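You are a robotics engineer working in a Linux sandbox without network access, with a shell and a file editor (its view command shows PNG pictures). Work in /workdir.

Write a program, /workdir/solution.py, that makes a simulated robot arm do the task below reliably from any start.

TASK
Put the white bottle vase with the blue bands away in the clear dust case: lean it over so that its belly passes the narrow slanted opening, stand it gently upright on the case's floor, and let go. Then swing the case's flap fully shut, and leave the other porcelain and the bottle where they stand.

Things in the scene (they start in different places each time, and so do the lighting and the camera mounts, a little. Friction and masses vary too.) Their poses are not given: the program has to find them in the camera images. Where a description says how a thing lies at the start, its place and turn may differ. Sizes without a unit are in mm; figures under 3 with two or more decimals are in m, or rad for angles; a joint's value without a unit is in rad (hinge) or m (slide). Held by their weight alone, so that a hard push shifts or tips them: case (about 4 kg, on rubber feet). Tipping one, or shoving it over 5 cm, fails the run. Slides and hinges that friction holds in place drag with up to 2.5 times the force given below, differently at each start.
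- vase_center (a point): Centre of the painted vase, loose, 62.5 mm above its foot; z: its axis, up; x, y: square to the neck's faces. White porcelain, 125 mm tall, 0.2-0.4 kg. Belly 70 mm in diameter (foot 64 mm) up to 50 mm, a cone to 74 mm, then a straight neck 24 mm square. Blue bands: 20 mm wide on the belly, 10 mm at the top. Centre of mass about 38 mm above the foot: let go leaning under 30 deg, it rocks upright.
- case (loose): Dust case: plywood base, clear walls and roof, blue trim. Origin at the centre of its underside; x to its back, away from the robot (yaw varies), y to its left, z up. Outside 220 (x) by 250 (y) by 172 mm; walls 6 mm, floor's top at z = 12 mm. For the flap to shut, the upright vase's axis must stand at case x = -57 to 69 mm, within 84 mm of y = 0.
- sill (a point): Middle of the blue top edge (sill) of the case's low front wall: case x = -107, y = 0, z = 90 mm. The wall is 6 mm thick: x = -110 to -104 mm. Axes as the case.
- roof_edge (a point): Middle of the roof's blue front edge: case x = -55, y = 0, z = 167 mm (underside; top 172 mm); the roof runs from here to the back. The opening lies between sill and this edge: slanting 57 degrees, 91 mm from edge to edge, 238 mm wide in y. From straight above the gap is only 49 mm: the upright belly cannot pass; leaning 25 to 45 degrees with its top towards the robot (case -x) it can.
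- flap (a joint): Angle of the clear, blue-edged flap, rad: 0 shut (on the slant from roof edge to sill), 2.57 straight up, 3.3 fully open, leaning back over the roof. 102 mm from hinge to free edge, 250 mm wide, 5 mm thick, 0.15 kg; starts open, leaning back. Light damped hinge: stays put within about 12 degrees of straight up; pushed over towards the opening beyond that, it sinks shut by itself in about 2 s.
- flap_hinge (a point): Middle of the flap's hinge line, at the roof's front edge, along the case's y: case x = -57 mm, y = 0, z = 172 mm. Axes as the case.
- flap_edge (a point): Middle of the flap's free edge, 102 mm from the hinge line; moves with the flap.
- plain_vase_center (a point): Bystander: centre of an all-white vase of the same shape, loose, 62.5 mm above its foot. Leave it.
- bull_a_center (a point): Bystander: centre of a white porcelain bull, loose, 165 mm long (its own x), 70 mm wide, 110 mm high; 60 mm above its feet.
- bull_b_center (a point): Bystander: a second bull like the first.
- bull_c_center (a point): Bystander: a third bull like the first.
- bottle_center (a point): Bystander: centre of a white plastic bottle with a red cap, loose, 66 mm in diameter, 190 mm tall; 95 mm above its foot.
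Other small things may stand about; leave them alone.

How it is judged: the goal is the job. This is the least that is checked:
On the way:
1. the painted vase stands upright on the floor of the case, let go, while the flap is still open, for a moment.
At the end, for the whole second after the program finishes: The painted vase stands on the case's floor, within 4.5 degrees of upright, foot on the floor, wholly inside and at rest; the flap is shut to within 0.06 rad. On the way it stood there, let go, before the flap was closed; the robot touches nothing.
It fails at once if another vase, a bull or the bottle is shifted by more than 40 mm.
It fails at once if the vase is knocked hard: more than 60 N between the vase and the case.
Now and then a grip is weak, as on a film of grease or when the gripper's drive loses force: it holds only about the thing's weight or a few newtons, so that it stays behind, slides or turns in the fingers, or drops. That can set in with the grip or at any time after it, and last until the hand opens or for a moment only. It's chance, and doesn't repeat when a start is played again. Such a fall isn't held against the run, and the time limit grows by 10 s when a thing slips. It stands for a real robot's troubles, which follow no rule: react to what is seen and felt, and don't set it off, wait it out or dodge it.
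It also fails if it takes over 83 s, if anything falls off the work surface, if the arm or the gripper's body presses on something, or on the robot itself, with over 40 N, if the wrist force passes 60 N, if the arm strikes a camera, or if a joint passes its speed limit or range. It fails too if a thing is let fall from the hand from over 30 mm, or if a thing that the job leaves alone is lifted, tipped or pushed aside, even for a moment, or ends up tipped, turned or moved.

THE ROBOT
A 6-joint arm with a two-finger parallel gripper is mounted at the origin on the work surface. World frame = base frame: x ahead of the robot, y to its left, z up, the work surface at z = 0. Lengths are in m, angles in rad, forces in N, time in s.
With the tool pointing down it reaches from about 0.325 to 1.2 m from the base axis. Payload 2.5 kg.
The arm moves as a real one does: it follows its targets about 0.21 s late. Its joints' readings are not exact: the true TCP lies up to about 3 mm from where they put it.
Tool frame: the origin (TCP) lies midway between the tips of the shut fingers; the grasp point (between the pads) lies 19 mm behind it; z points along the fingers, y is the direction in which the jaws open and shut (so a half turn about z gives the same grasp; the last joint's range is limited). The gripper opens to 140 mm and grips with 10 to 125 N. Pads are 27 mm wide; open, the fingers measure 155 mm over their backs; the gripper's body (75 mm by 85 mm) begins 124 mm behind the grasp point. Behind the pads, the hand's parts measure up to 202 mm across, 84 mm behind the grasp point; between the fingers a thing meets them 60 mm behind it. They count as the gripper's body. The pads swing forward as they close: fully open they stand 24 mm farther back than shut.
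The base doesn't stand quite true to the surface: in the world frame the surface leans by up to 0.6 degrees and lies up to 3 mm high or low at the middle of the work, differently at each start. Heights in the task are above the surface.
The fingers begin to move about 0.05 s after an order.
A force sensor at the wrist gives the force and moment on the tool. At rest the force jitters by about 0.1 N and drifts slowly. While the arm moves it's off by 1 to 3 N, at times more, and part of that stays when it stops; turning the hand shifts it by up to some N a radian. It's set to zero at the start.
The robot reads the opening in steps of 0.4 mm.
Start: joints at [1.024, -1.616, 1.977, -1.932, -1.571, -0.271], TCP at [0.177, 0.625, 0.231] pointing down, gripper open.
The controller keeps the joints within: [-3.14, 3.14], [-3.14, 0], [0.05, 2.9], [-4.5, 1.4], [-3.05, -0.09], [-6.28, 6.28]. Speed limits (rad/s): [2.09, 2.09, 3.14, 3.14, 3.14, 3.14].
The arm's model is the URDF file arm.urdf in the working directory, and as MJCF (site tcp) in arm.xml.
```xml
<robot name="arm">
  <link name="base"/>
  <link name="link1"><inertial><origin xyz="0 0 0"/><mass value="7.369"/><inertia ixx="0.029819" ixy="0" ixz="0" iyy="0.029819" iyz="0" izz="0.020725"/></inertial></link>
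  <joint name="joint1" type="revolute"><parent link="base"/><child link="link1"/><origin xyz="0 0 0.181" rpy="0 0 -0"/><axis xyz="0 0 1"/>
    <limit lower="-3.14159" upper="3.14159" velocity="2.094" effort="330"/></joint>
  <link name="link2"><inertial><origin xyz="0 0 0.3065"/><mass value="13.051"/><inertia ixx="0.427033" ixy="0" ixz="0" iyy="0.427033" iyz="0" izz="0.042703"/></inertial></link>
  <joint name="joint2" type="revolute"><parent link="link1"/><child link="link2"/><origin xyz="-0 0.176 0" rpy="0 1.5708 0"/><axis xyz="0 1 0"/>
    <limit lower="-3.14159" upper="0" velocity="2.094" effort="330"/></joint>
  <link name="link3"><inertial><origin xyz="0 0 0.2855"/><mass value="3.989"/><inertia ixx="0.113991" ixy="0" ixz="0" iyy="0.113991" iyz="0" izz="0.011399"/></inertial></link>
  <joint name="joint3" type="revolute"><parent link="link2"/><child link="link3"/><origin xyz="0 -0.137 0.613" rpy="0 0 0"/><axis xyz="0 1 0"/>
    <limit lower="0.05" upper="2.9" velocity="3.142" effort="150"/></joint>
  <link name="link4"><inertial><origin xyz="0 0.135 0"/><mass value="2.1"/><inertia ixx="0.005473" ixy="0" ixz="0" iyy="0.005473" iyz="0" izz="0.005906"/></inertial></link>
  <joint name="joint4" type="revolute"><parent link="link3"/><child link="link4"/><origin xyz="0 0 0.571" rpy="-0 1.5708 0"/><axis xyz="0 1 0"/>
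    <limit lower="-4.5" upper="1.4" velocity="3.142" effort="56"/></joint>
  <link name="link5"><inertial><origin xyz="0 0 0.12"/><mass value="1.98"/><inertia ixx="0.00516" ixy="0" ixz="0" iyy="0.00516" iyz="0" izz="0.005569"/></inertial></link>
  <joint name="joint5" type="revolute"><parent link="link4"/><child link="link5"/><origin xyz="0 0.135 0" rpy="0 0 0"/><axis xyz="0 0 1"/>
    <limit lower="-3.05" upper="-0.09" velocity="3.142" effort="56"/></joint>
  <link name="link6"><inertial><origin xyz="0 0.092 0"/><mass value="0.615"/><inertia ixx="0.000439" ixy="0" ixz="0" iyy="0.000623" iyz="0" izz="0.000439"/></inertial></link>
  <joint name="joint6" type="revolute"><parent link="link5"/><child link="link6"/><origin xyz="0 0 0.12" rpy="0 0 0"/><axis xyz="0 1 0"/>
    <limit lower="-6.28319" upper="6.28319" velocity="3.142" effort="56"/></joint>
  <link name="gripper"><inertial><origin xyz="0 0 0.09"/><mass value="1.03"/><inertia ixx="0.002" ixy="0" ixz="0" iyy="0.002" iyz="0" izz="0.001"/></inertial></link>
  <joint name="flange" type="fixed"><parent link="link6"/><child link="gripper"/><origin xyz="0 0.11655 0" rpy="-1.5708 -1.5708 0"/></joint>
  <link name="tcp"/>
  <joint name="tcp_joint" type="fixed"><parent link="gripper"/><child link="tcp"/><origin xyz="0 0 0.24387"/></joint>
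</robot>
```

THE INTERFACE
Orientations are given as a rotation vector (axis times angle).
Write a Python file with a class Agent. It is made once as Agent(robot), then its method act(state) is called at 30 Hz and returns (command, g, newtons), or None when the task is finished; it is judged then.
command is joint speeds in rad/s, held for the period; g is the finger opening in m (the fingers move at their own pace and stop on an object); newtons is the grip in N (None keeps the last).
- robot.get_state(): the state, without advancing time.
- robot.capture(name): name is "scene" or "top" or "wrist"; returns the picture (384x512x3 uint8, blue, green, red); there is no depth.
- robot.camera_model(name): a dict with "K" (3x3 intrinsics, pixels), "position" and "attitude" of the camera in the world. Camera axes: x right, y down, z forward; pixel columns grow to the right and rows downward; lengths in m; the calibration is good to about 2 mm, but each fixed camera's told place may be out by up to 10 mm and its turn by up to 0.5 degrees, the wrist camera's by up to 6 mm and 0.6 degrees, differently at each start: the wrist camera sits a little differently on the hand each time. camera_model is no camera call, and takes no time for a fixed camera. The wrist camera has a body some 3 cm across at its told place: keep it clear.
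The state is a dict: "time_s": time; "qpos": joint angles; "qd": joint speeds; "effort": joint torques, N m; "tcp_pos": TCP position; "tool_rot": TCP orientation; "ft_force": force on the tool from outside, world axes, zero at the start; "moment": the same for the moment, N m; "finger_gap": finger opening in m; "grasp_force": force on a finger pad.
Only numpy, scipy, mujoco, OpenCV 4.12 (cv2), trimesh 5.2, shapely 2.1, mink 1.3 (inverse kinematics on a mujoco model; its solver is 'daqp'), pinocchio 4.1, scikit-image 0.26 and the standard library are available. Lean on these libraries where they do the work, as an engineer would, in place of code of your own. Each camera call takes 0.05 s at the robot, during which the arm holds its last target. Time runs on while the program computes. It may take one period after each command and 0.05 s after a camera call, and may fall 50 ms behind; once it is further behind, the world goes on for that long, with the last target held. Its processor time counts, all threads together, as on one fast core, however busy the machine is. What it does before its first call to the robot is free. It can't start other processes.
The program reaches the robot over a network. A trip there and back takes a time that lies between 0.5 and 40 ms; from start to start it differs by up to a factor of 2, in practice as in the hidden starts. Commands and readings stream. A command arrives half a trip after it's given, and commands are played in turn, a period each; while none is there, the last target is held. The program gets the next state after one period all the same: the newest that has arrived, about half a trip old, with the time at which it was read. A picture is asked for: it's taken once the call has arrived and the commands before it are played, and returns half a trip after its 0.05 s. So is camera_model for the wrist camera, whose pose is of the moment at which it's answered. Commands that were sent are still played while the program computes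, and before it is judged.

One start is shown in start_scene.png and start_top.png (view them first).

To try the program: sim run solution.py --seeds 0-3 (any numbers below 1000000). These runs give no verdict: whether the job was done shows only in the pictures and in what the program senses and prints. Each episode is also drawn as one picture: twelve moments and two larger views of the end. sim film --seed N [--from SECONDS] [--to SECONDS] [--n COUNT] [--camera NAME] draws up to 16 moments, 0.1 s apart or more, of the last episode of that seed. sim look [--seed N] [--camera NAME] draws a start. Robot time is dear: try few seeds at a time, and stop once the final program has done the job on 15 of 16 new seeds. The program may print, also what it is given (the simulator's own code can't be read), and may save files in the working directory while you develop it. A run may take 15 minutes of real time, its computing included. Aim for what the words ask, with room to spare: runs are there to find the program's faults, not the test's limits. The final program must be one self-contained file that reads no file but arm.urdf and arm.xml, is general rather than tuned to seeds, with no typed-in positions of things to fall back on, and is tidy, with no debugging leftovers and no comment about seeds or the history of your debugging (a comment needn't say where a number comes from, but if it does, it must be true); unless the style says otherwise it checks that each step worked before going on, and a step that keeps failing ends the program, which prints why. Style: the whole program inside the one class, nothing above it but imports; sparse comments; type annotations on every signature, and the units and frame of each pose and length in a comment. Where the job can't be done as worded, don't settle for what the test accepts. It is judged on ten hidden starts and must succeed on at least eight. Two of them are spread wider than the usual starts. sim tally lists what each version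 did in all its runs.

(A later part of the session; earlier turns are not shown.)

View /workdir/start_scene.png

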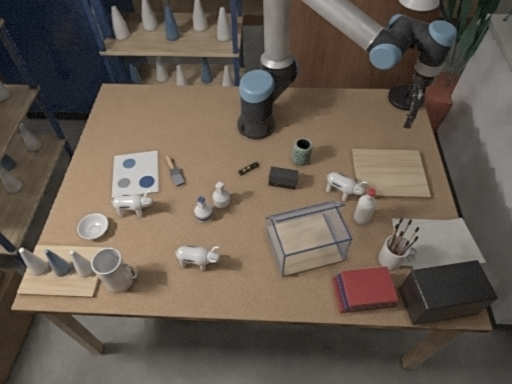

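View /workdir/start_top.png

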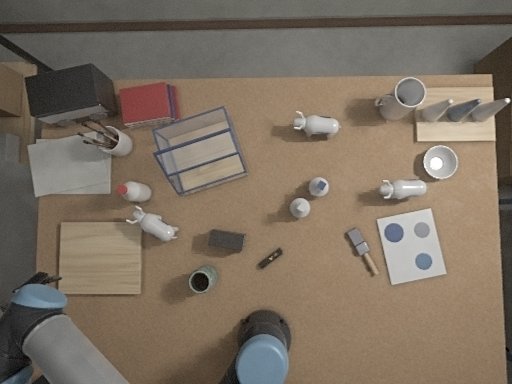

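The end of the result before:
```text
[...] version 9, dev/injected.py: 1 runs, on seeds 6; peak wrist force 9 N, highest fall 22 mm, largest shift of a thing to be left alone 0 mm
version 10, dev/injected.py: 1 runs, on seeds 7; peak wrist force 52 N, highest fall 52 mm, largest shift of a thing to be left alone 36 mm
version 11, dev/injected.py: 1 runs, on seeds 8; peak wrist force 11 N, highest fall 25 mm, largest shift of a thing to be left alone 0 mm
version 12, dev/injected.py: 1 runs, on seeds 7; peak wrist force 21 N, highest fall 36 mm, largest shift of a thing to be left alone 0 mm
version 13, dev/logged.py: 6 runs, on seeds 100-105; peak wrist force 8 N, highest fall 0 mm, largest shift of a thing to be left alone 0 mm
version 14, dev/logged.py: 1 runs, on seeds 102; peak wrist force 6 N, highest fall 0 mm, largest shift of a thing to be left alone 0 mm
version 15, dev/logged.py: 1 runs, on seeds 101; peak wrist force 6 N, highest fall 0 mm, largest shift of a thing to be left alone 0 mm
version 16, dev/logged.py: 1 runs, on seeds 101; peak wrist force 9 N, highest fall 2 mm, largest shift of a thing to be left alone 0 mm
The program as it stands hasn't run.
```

```bash
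cd /workdir && sim run solution.py --seeds 200-203
```

```text
seed 200: ran (42.31 s, 0.41 s of it while the program computed)
  peaks (forces smoothed over 0.04 s; joint_speed as a share of its limit): {'wrist_N': 5.99, 'joint_speed': 0.52}
  printed:
    41.0 s: done: vase at case x = -0.048 m, y = 0.000 m; flap at 0.00 rad
seed 201: ran (41.38 s, 0.52 s of it while the program computed)
  peaks (forces smoothed over 0.04 s; joint_speed as a share of its limit): {'wrist_N': 5.67, 'joint_speed': 0.55}
  printed:
    40.0 s: done: vase at case x = -0.048 m, y = 0.000 m; flap at 0.00 rad
seed 202: ran (53.55 s, 0.75 s of it while the program computed)
  peaks (forces smoothed over 0.04 s; joint_speed as a share of its limit): {'wrist_N': 5.78, 'joint_speed': 0.61}
  printed:
    52.2 s: done: vase at case x = -0.050 m, y = 0.039 m; flap at -0.01 rad
seed 203: ran (43.07 s, 0.38 s of it while the program computed)
  peaks (forces smoothed over 0.04 s; joint_speed as a share of its limit): {'wrist_N': 6.07, 'joint_speed': 0.5}
  printed:
    41.6 s: done: vase at case x = -0.048 m, y = 0.000 m; flap at 0.01 rad
seed 200 drawn, picture: /workdir/pics/film_29_200.png
seed 201 drawn, picture: /workdir/pics/film_29_201.png
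seed 202 drawn, picture: /workdir/pics/film_29_202.png
seed 203 drawn, picture: /workdir/pics/film_29_203.png
4 run
```

View /workdir/pics/film_29_202.png

View /workdir/pics/film_29_200.png

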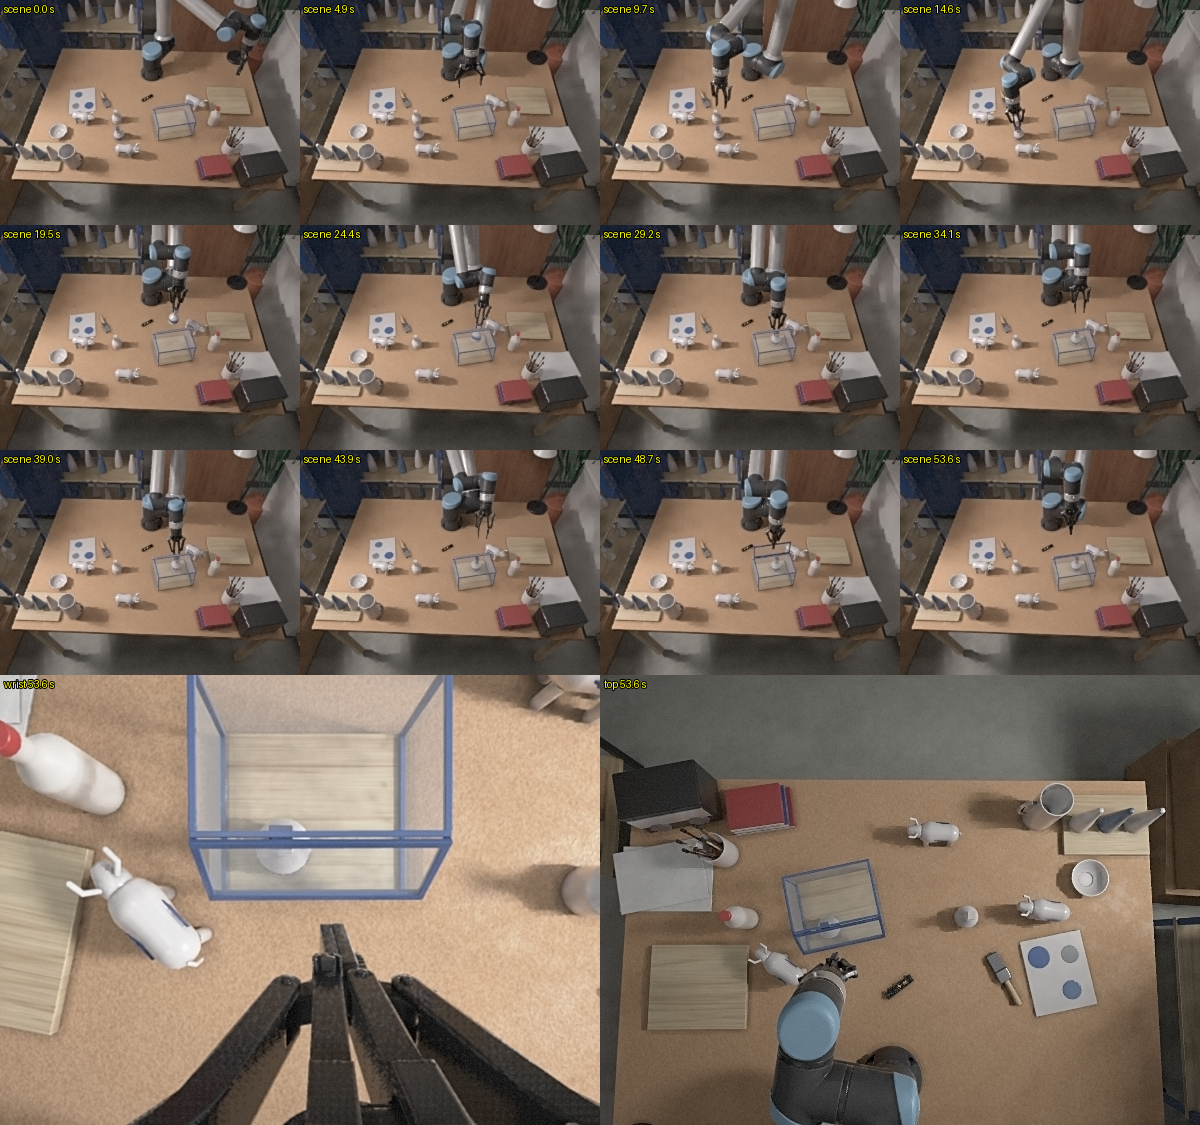

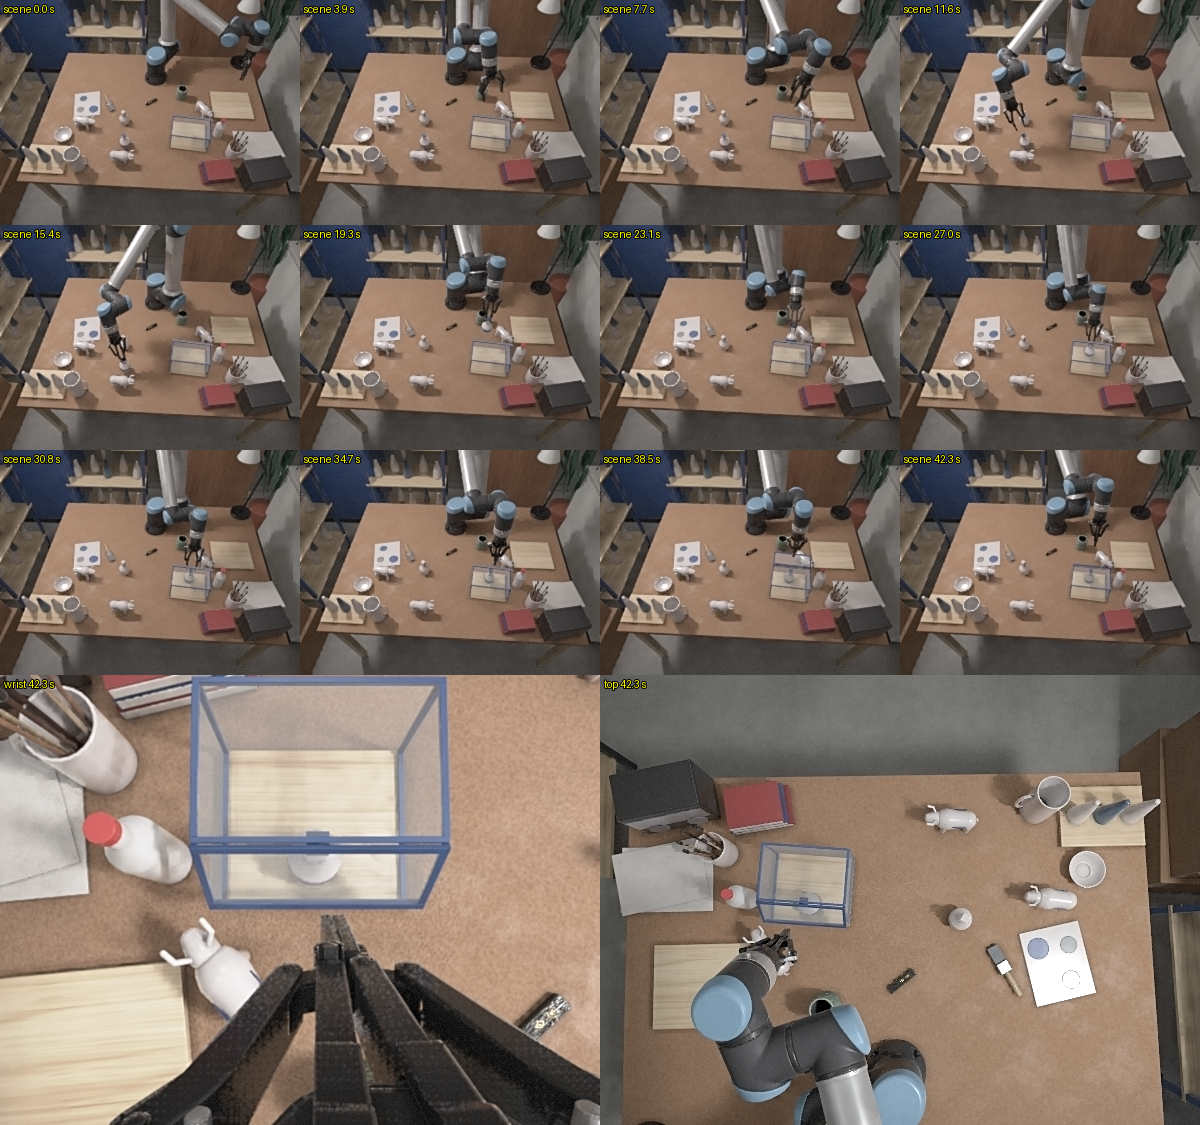

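```bash
cd /workdir && sim run solution.py --seeds 204-207
```

```text
seed 204: ran (42.38 s, 0.34 s of it while the program computed)
  peaks (forces smoothed over 0.04 s; joint_speed as a share of its limit): {'wrist_N': 5.52, 'joint_speed': 0.5}
  printed:
    41.0 s: done: vase at case x = -0.049 m, y = 0.000 m; flap at 0.01 rad
seed 205: ran (43.84 s, 0.53 s of it while the program computed)
  peaks (forces smoothed over 0.04 s; joint_speed as a share of its limit): {'wrist_N': 5.74, 'joint_speed': 0.61}
  printed:
    42.4 s: done: vase at case x = -0.048 m, y = -0.001 m; flap at -0.01 rad
seed 206: ran (43.56 s, 0.43 s of it while the program computed)
  peaks (forces smoothed over 0.04 s; joint_speed as a share of its limit): {'wrist_N': 6.96, 'joint_speed': 0.51}
  printed:
    42.2 s: done: vase at case x = -0.048 m, y = -0.000 m; flap at -0.01 rad
seed 207: ran (44.48 s, 0.63 s of it while the program computed)
  peaks (forces smoothed over 0.04 s; joint_speed as a share of its limit): {'wrist_N': 6.1, 'joint_speed': 0.61}
  printed:
    43.0 s: done: vase at case x = -0.048 m, y = -0.040 m; flap at 0.01 rad
seed 204 drawn, picture: /workdir/pics/film_33_204.png
seed 205 drawn, picture: /workdir/pics/film_33_205.png
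seed 206 drawn, picture: /workdir/pics/film_33_206.png
seed 207 drawn, picture: /workdir/pics/film_33_207.png
4 run
```

```bash
cd /workdir && sim run solution.py --seeds 208-211
```

```text
seed 208: ran (54.22 s, 0.82 s of it while the program computed)
  peaks (forces smoothed over 0.04 s; joint_speed as a share of its limit): {'wrist_N': 6.37, 'joint_speed': 0.61}
  printed:
    52.9 s: done: vase at case x = -0.049 m, y = -0.001 m; flap at -0.01 rad
seed 209: ran (42.3 s, 0.28 s of it while the program computed)
  peaks (forces smoothed over 0.04 s; joint_speed as a share of its limit): {'wrist_N': 7.2, 'joint_speed': 0.52}
  printed:
    41.0 s: done: vase at case x = -0.046 m, y = -0.000 m; flap at 0.01 rad
seed 210: ran (41.93 s, 0.44 s of it while the program computed)
  peaks (forces smoothed over 0.04 s; joint_speed as a share of its limit): {'wrist_N': 5.83, 'joint_speed': 0.56}
  printed:
    40.5 s: done: vase at case x = -0.048 m, y = 0.001 m; flap at 0.00 rad
seed 211: ran (42.95 s, 0.39 s of it while the program computed)
  peaks (forces smoothed over 0.04 s; joint_speed as a share of its limit): {'wrist_N': 5.99, 'joint_speed': 0.5}
  printed:
    41.6 s: done: vase at case x = -0.049 m, y = -0.002 m; flap at 0.01 rad
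seed 208 drawn, picture: /workdir/pics/film_37_208.png
seed 209 drawn, picture: /workdir/pics/film_37_209.png
seed 210 drawn, picture: /workdir/pics/film_37_210.png
seed 211 drawn, picture: /workdir/pics/film_37_211.png
4 run
```

```bash
cd /workdir && sim run solution.py --seeds 212-215; sim tally | tail -3
```

```text
seed 212: ran (43.31 s, 0.55 s of it while the program computed)
  peaks (forces smoothed over 0.04 s; joint_speed as a share of its limit): {'wrist_N': 8.36, 'joint_speed': 0.55}
  printed:
    41.9 s: done: vase at case x = -0.049 m, y = 0.041 m; flap at -0.01 rad
seed 213: ran (42.83 s, 0.6 s of it while the program computed)
  peaks (forces smoothed over 0.04 s; joint_speed as a share of its limit): {'wrist_N': 6.72, 'joint_speed': 0.6}
  printed:
    41.5 s: done: vase at case x = -0.049 m, y = 0.039 m; flap at -0.01 rad
seed 214: ran (76.38 s, 1.12 s of it while the program computed)
  peaks (forces smoothed over 0.04 s; joint_speed as a share of its limit): {'wrist_N': 5.53, 'joint_speed': 0.6}
  printed:
    14.2 s: the grip is weak
    50.5 s: the grip is weak
    75.0 s: done: vase at case x = -0.050 m, y = 0.039 m; flap at -0.01 rad
seed 215: ran (41.37 s, 0.53 s of it while the program computed)
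  peaks (forces smoothed over 0.04 s; joint_speed as a share of its limit): {'wrist_N': 6.38, 'joint_speed': 0.51}
  printed:
    40.0 s: done: vase at case x = -0.048 m, y = -0.040 m; flap at 0.01 rad
seed 212 drawn, picture: /workdir/pics/film_41_212.png
seed 213 drawn, picture: /workdir/pics/film_41_213.png
seed 214 drawn, picture: /workdir/pics/film_41_214.png
seed 215 drawn, picture: /workdir/pics/film_41_215.png
4 run
version 15, dev/logged.py: 1 runs, on seeds 101; peak wrist force 6 N, highest fall 0 mm, largest shift of a thing to be left alone 0 mm
version 16, dev/logged.py: 1 runs, on seeds 101; peak wrist force 9 N, highest fall 2 mm, largest shift of a thing to be left alone 0 mm
version 17, solution.py as it stands: 16 runs, on seeds 200-215; peak wrist force 8 N, highest fall 0 mm, largest shift of a thing to be left alone 0 mm
```

```bash
cd /workdir && python3 -c "
import cv2,glob,numpy as np
t=[]
for s in range(200,216):
    im=cv2.imread(glob.glob(f'pics/film_*_{s}.png')[0])[675:,:600]
    c=im[0:300,130:500].copy(); cv2.putText(c,str(s),(5,290),0,0.7,(0,0,255),2); t.append(c)
cv2.imwrite('m.png',np.vstack([np.hstack(t[i:i+4]) for i in range(0,16,4)]))"
```

View /workdir/m.png

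View /workdir/pics/film_41_214.png

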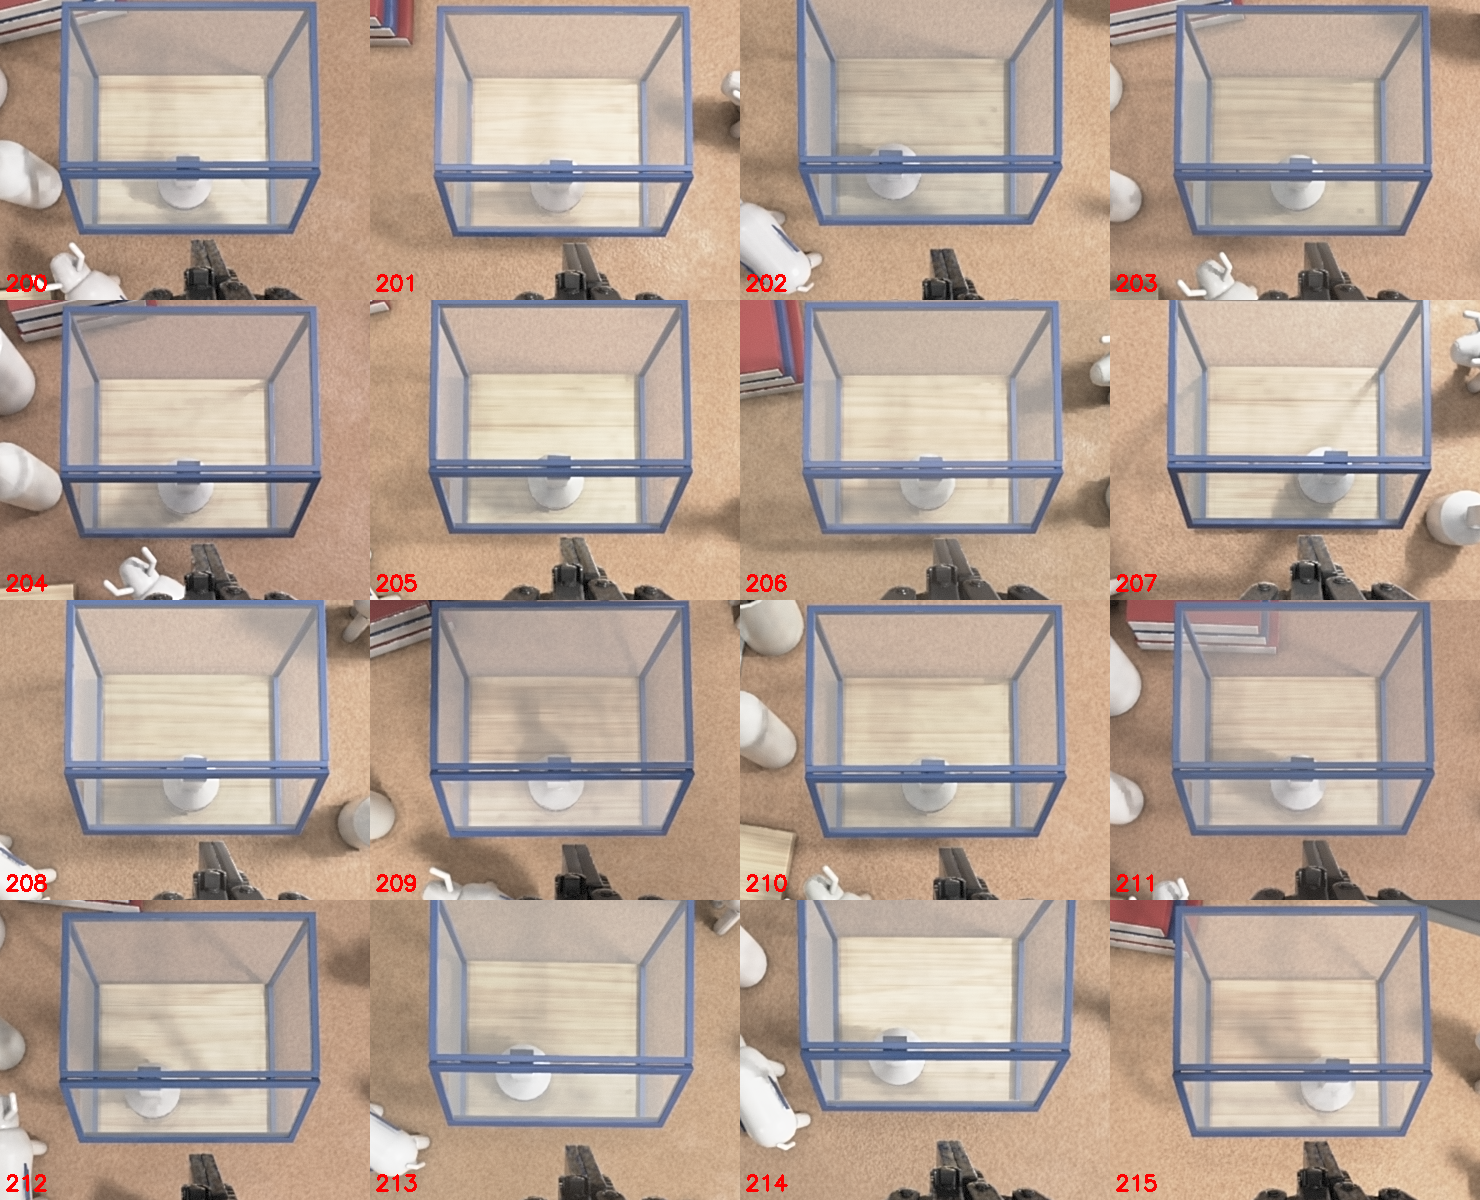

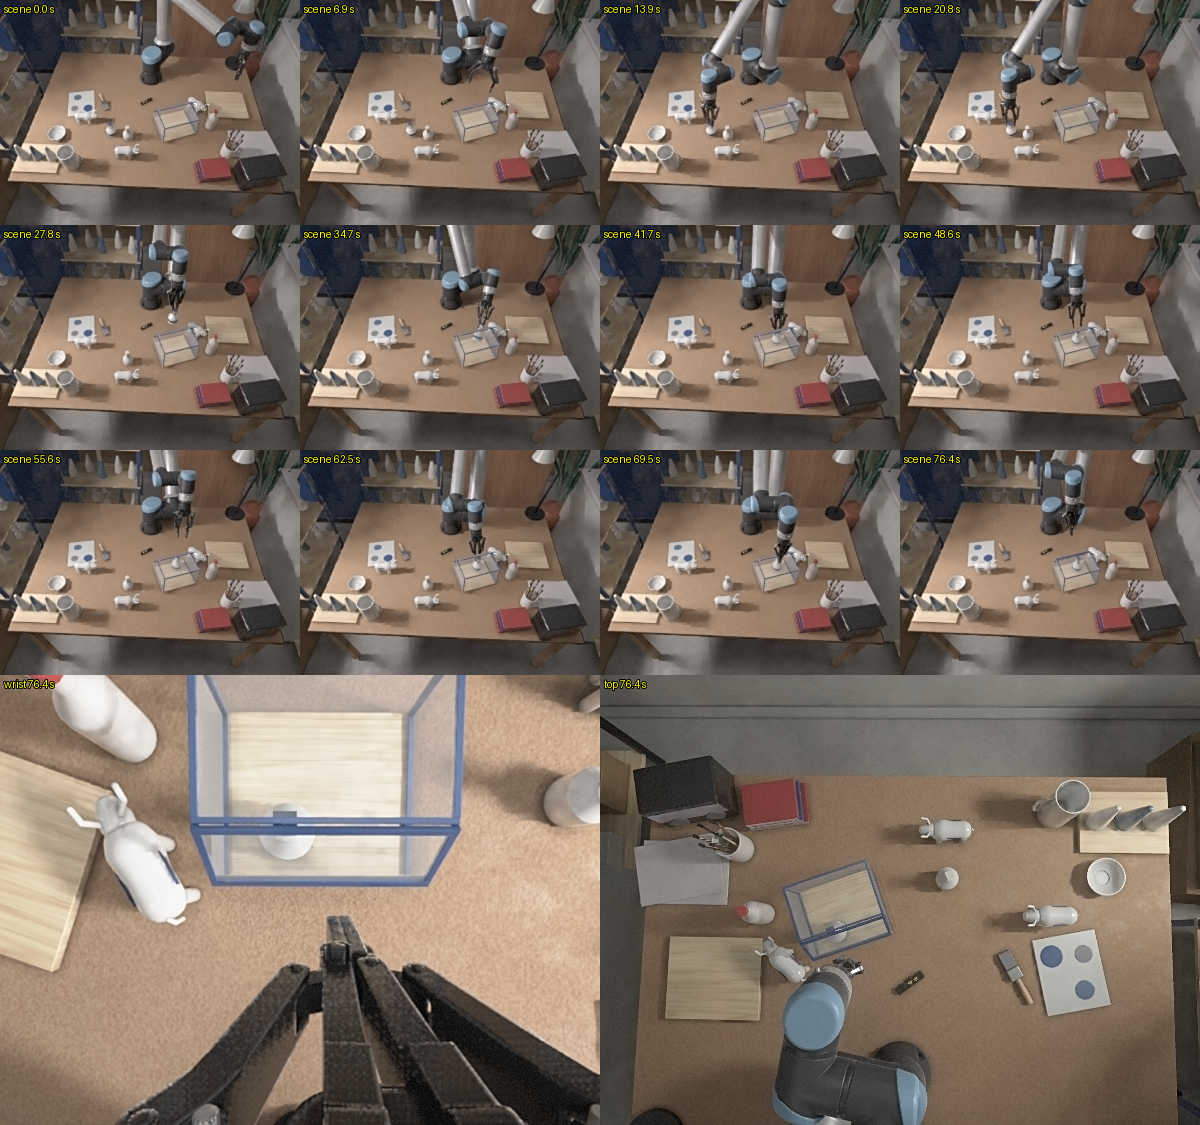

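View /workdir/pics/film_37_208.png

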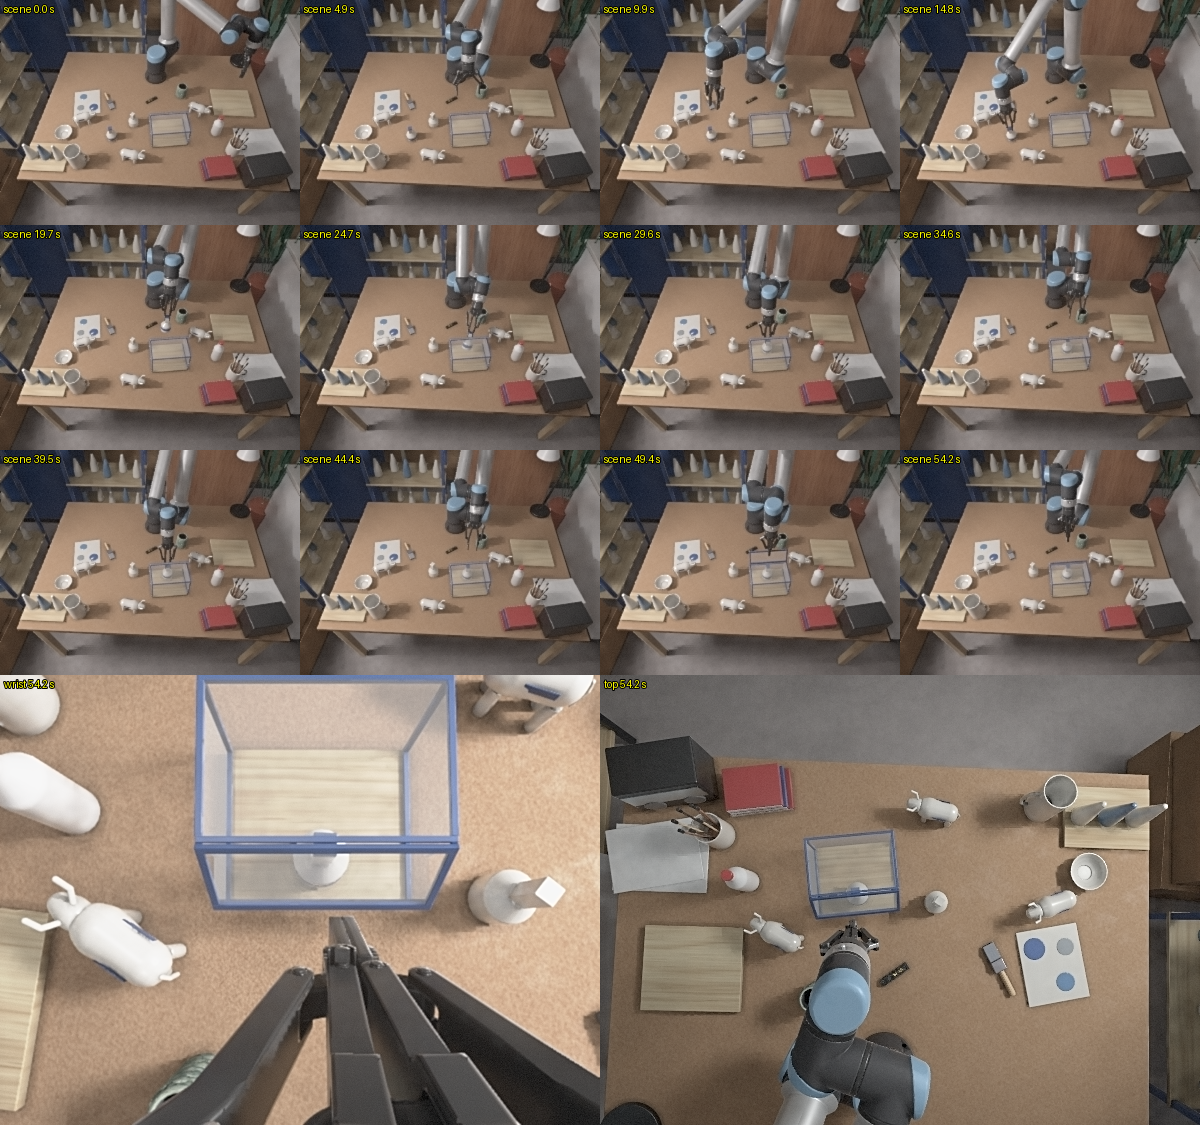

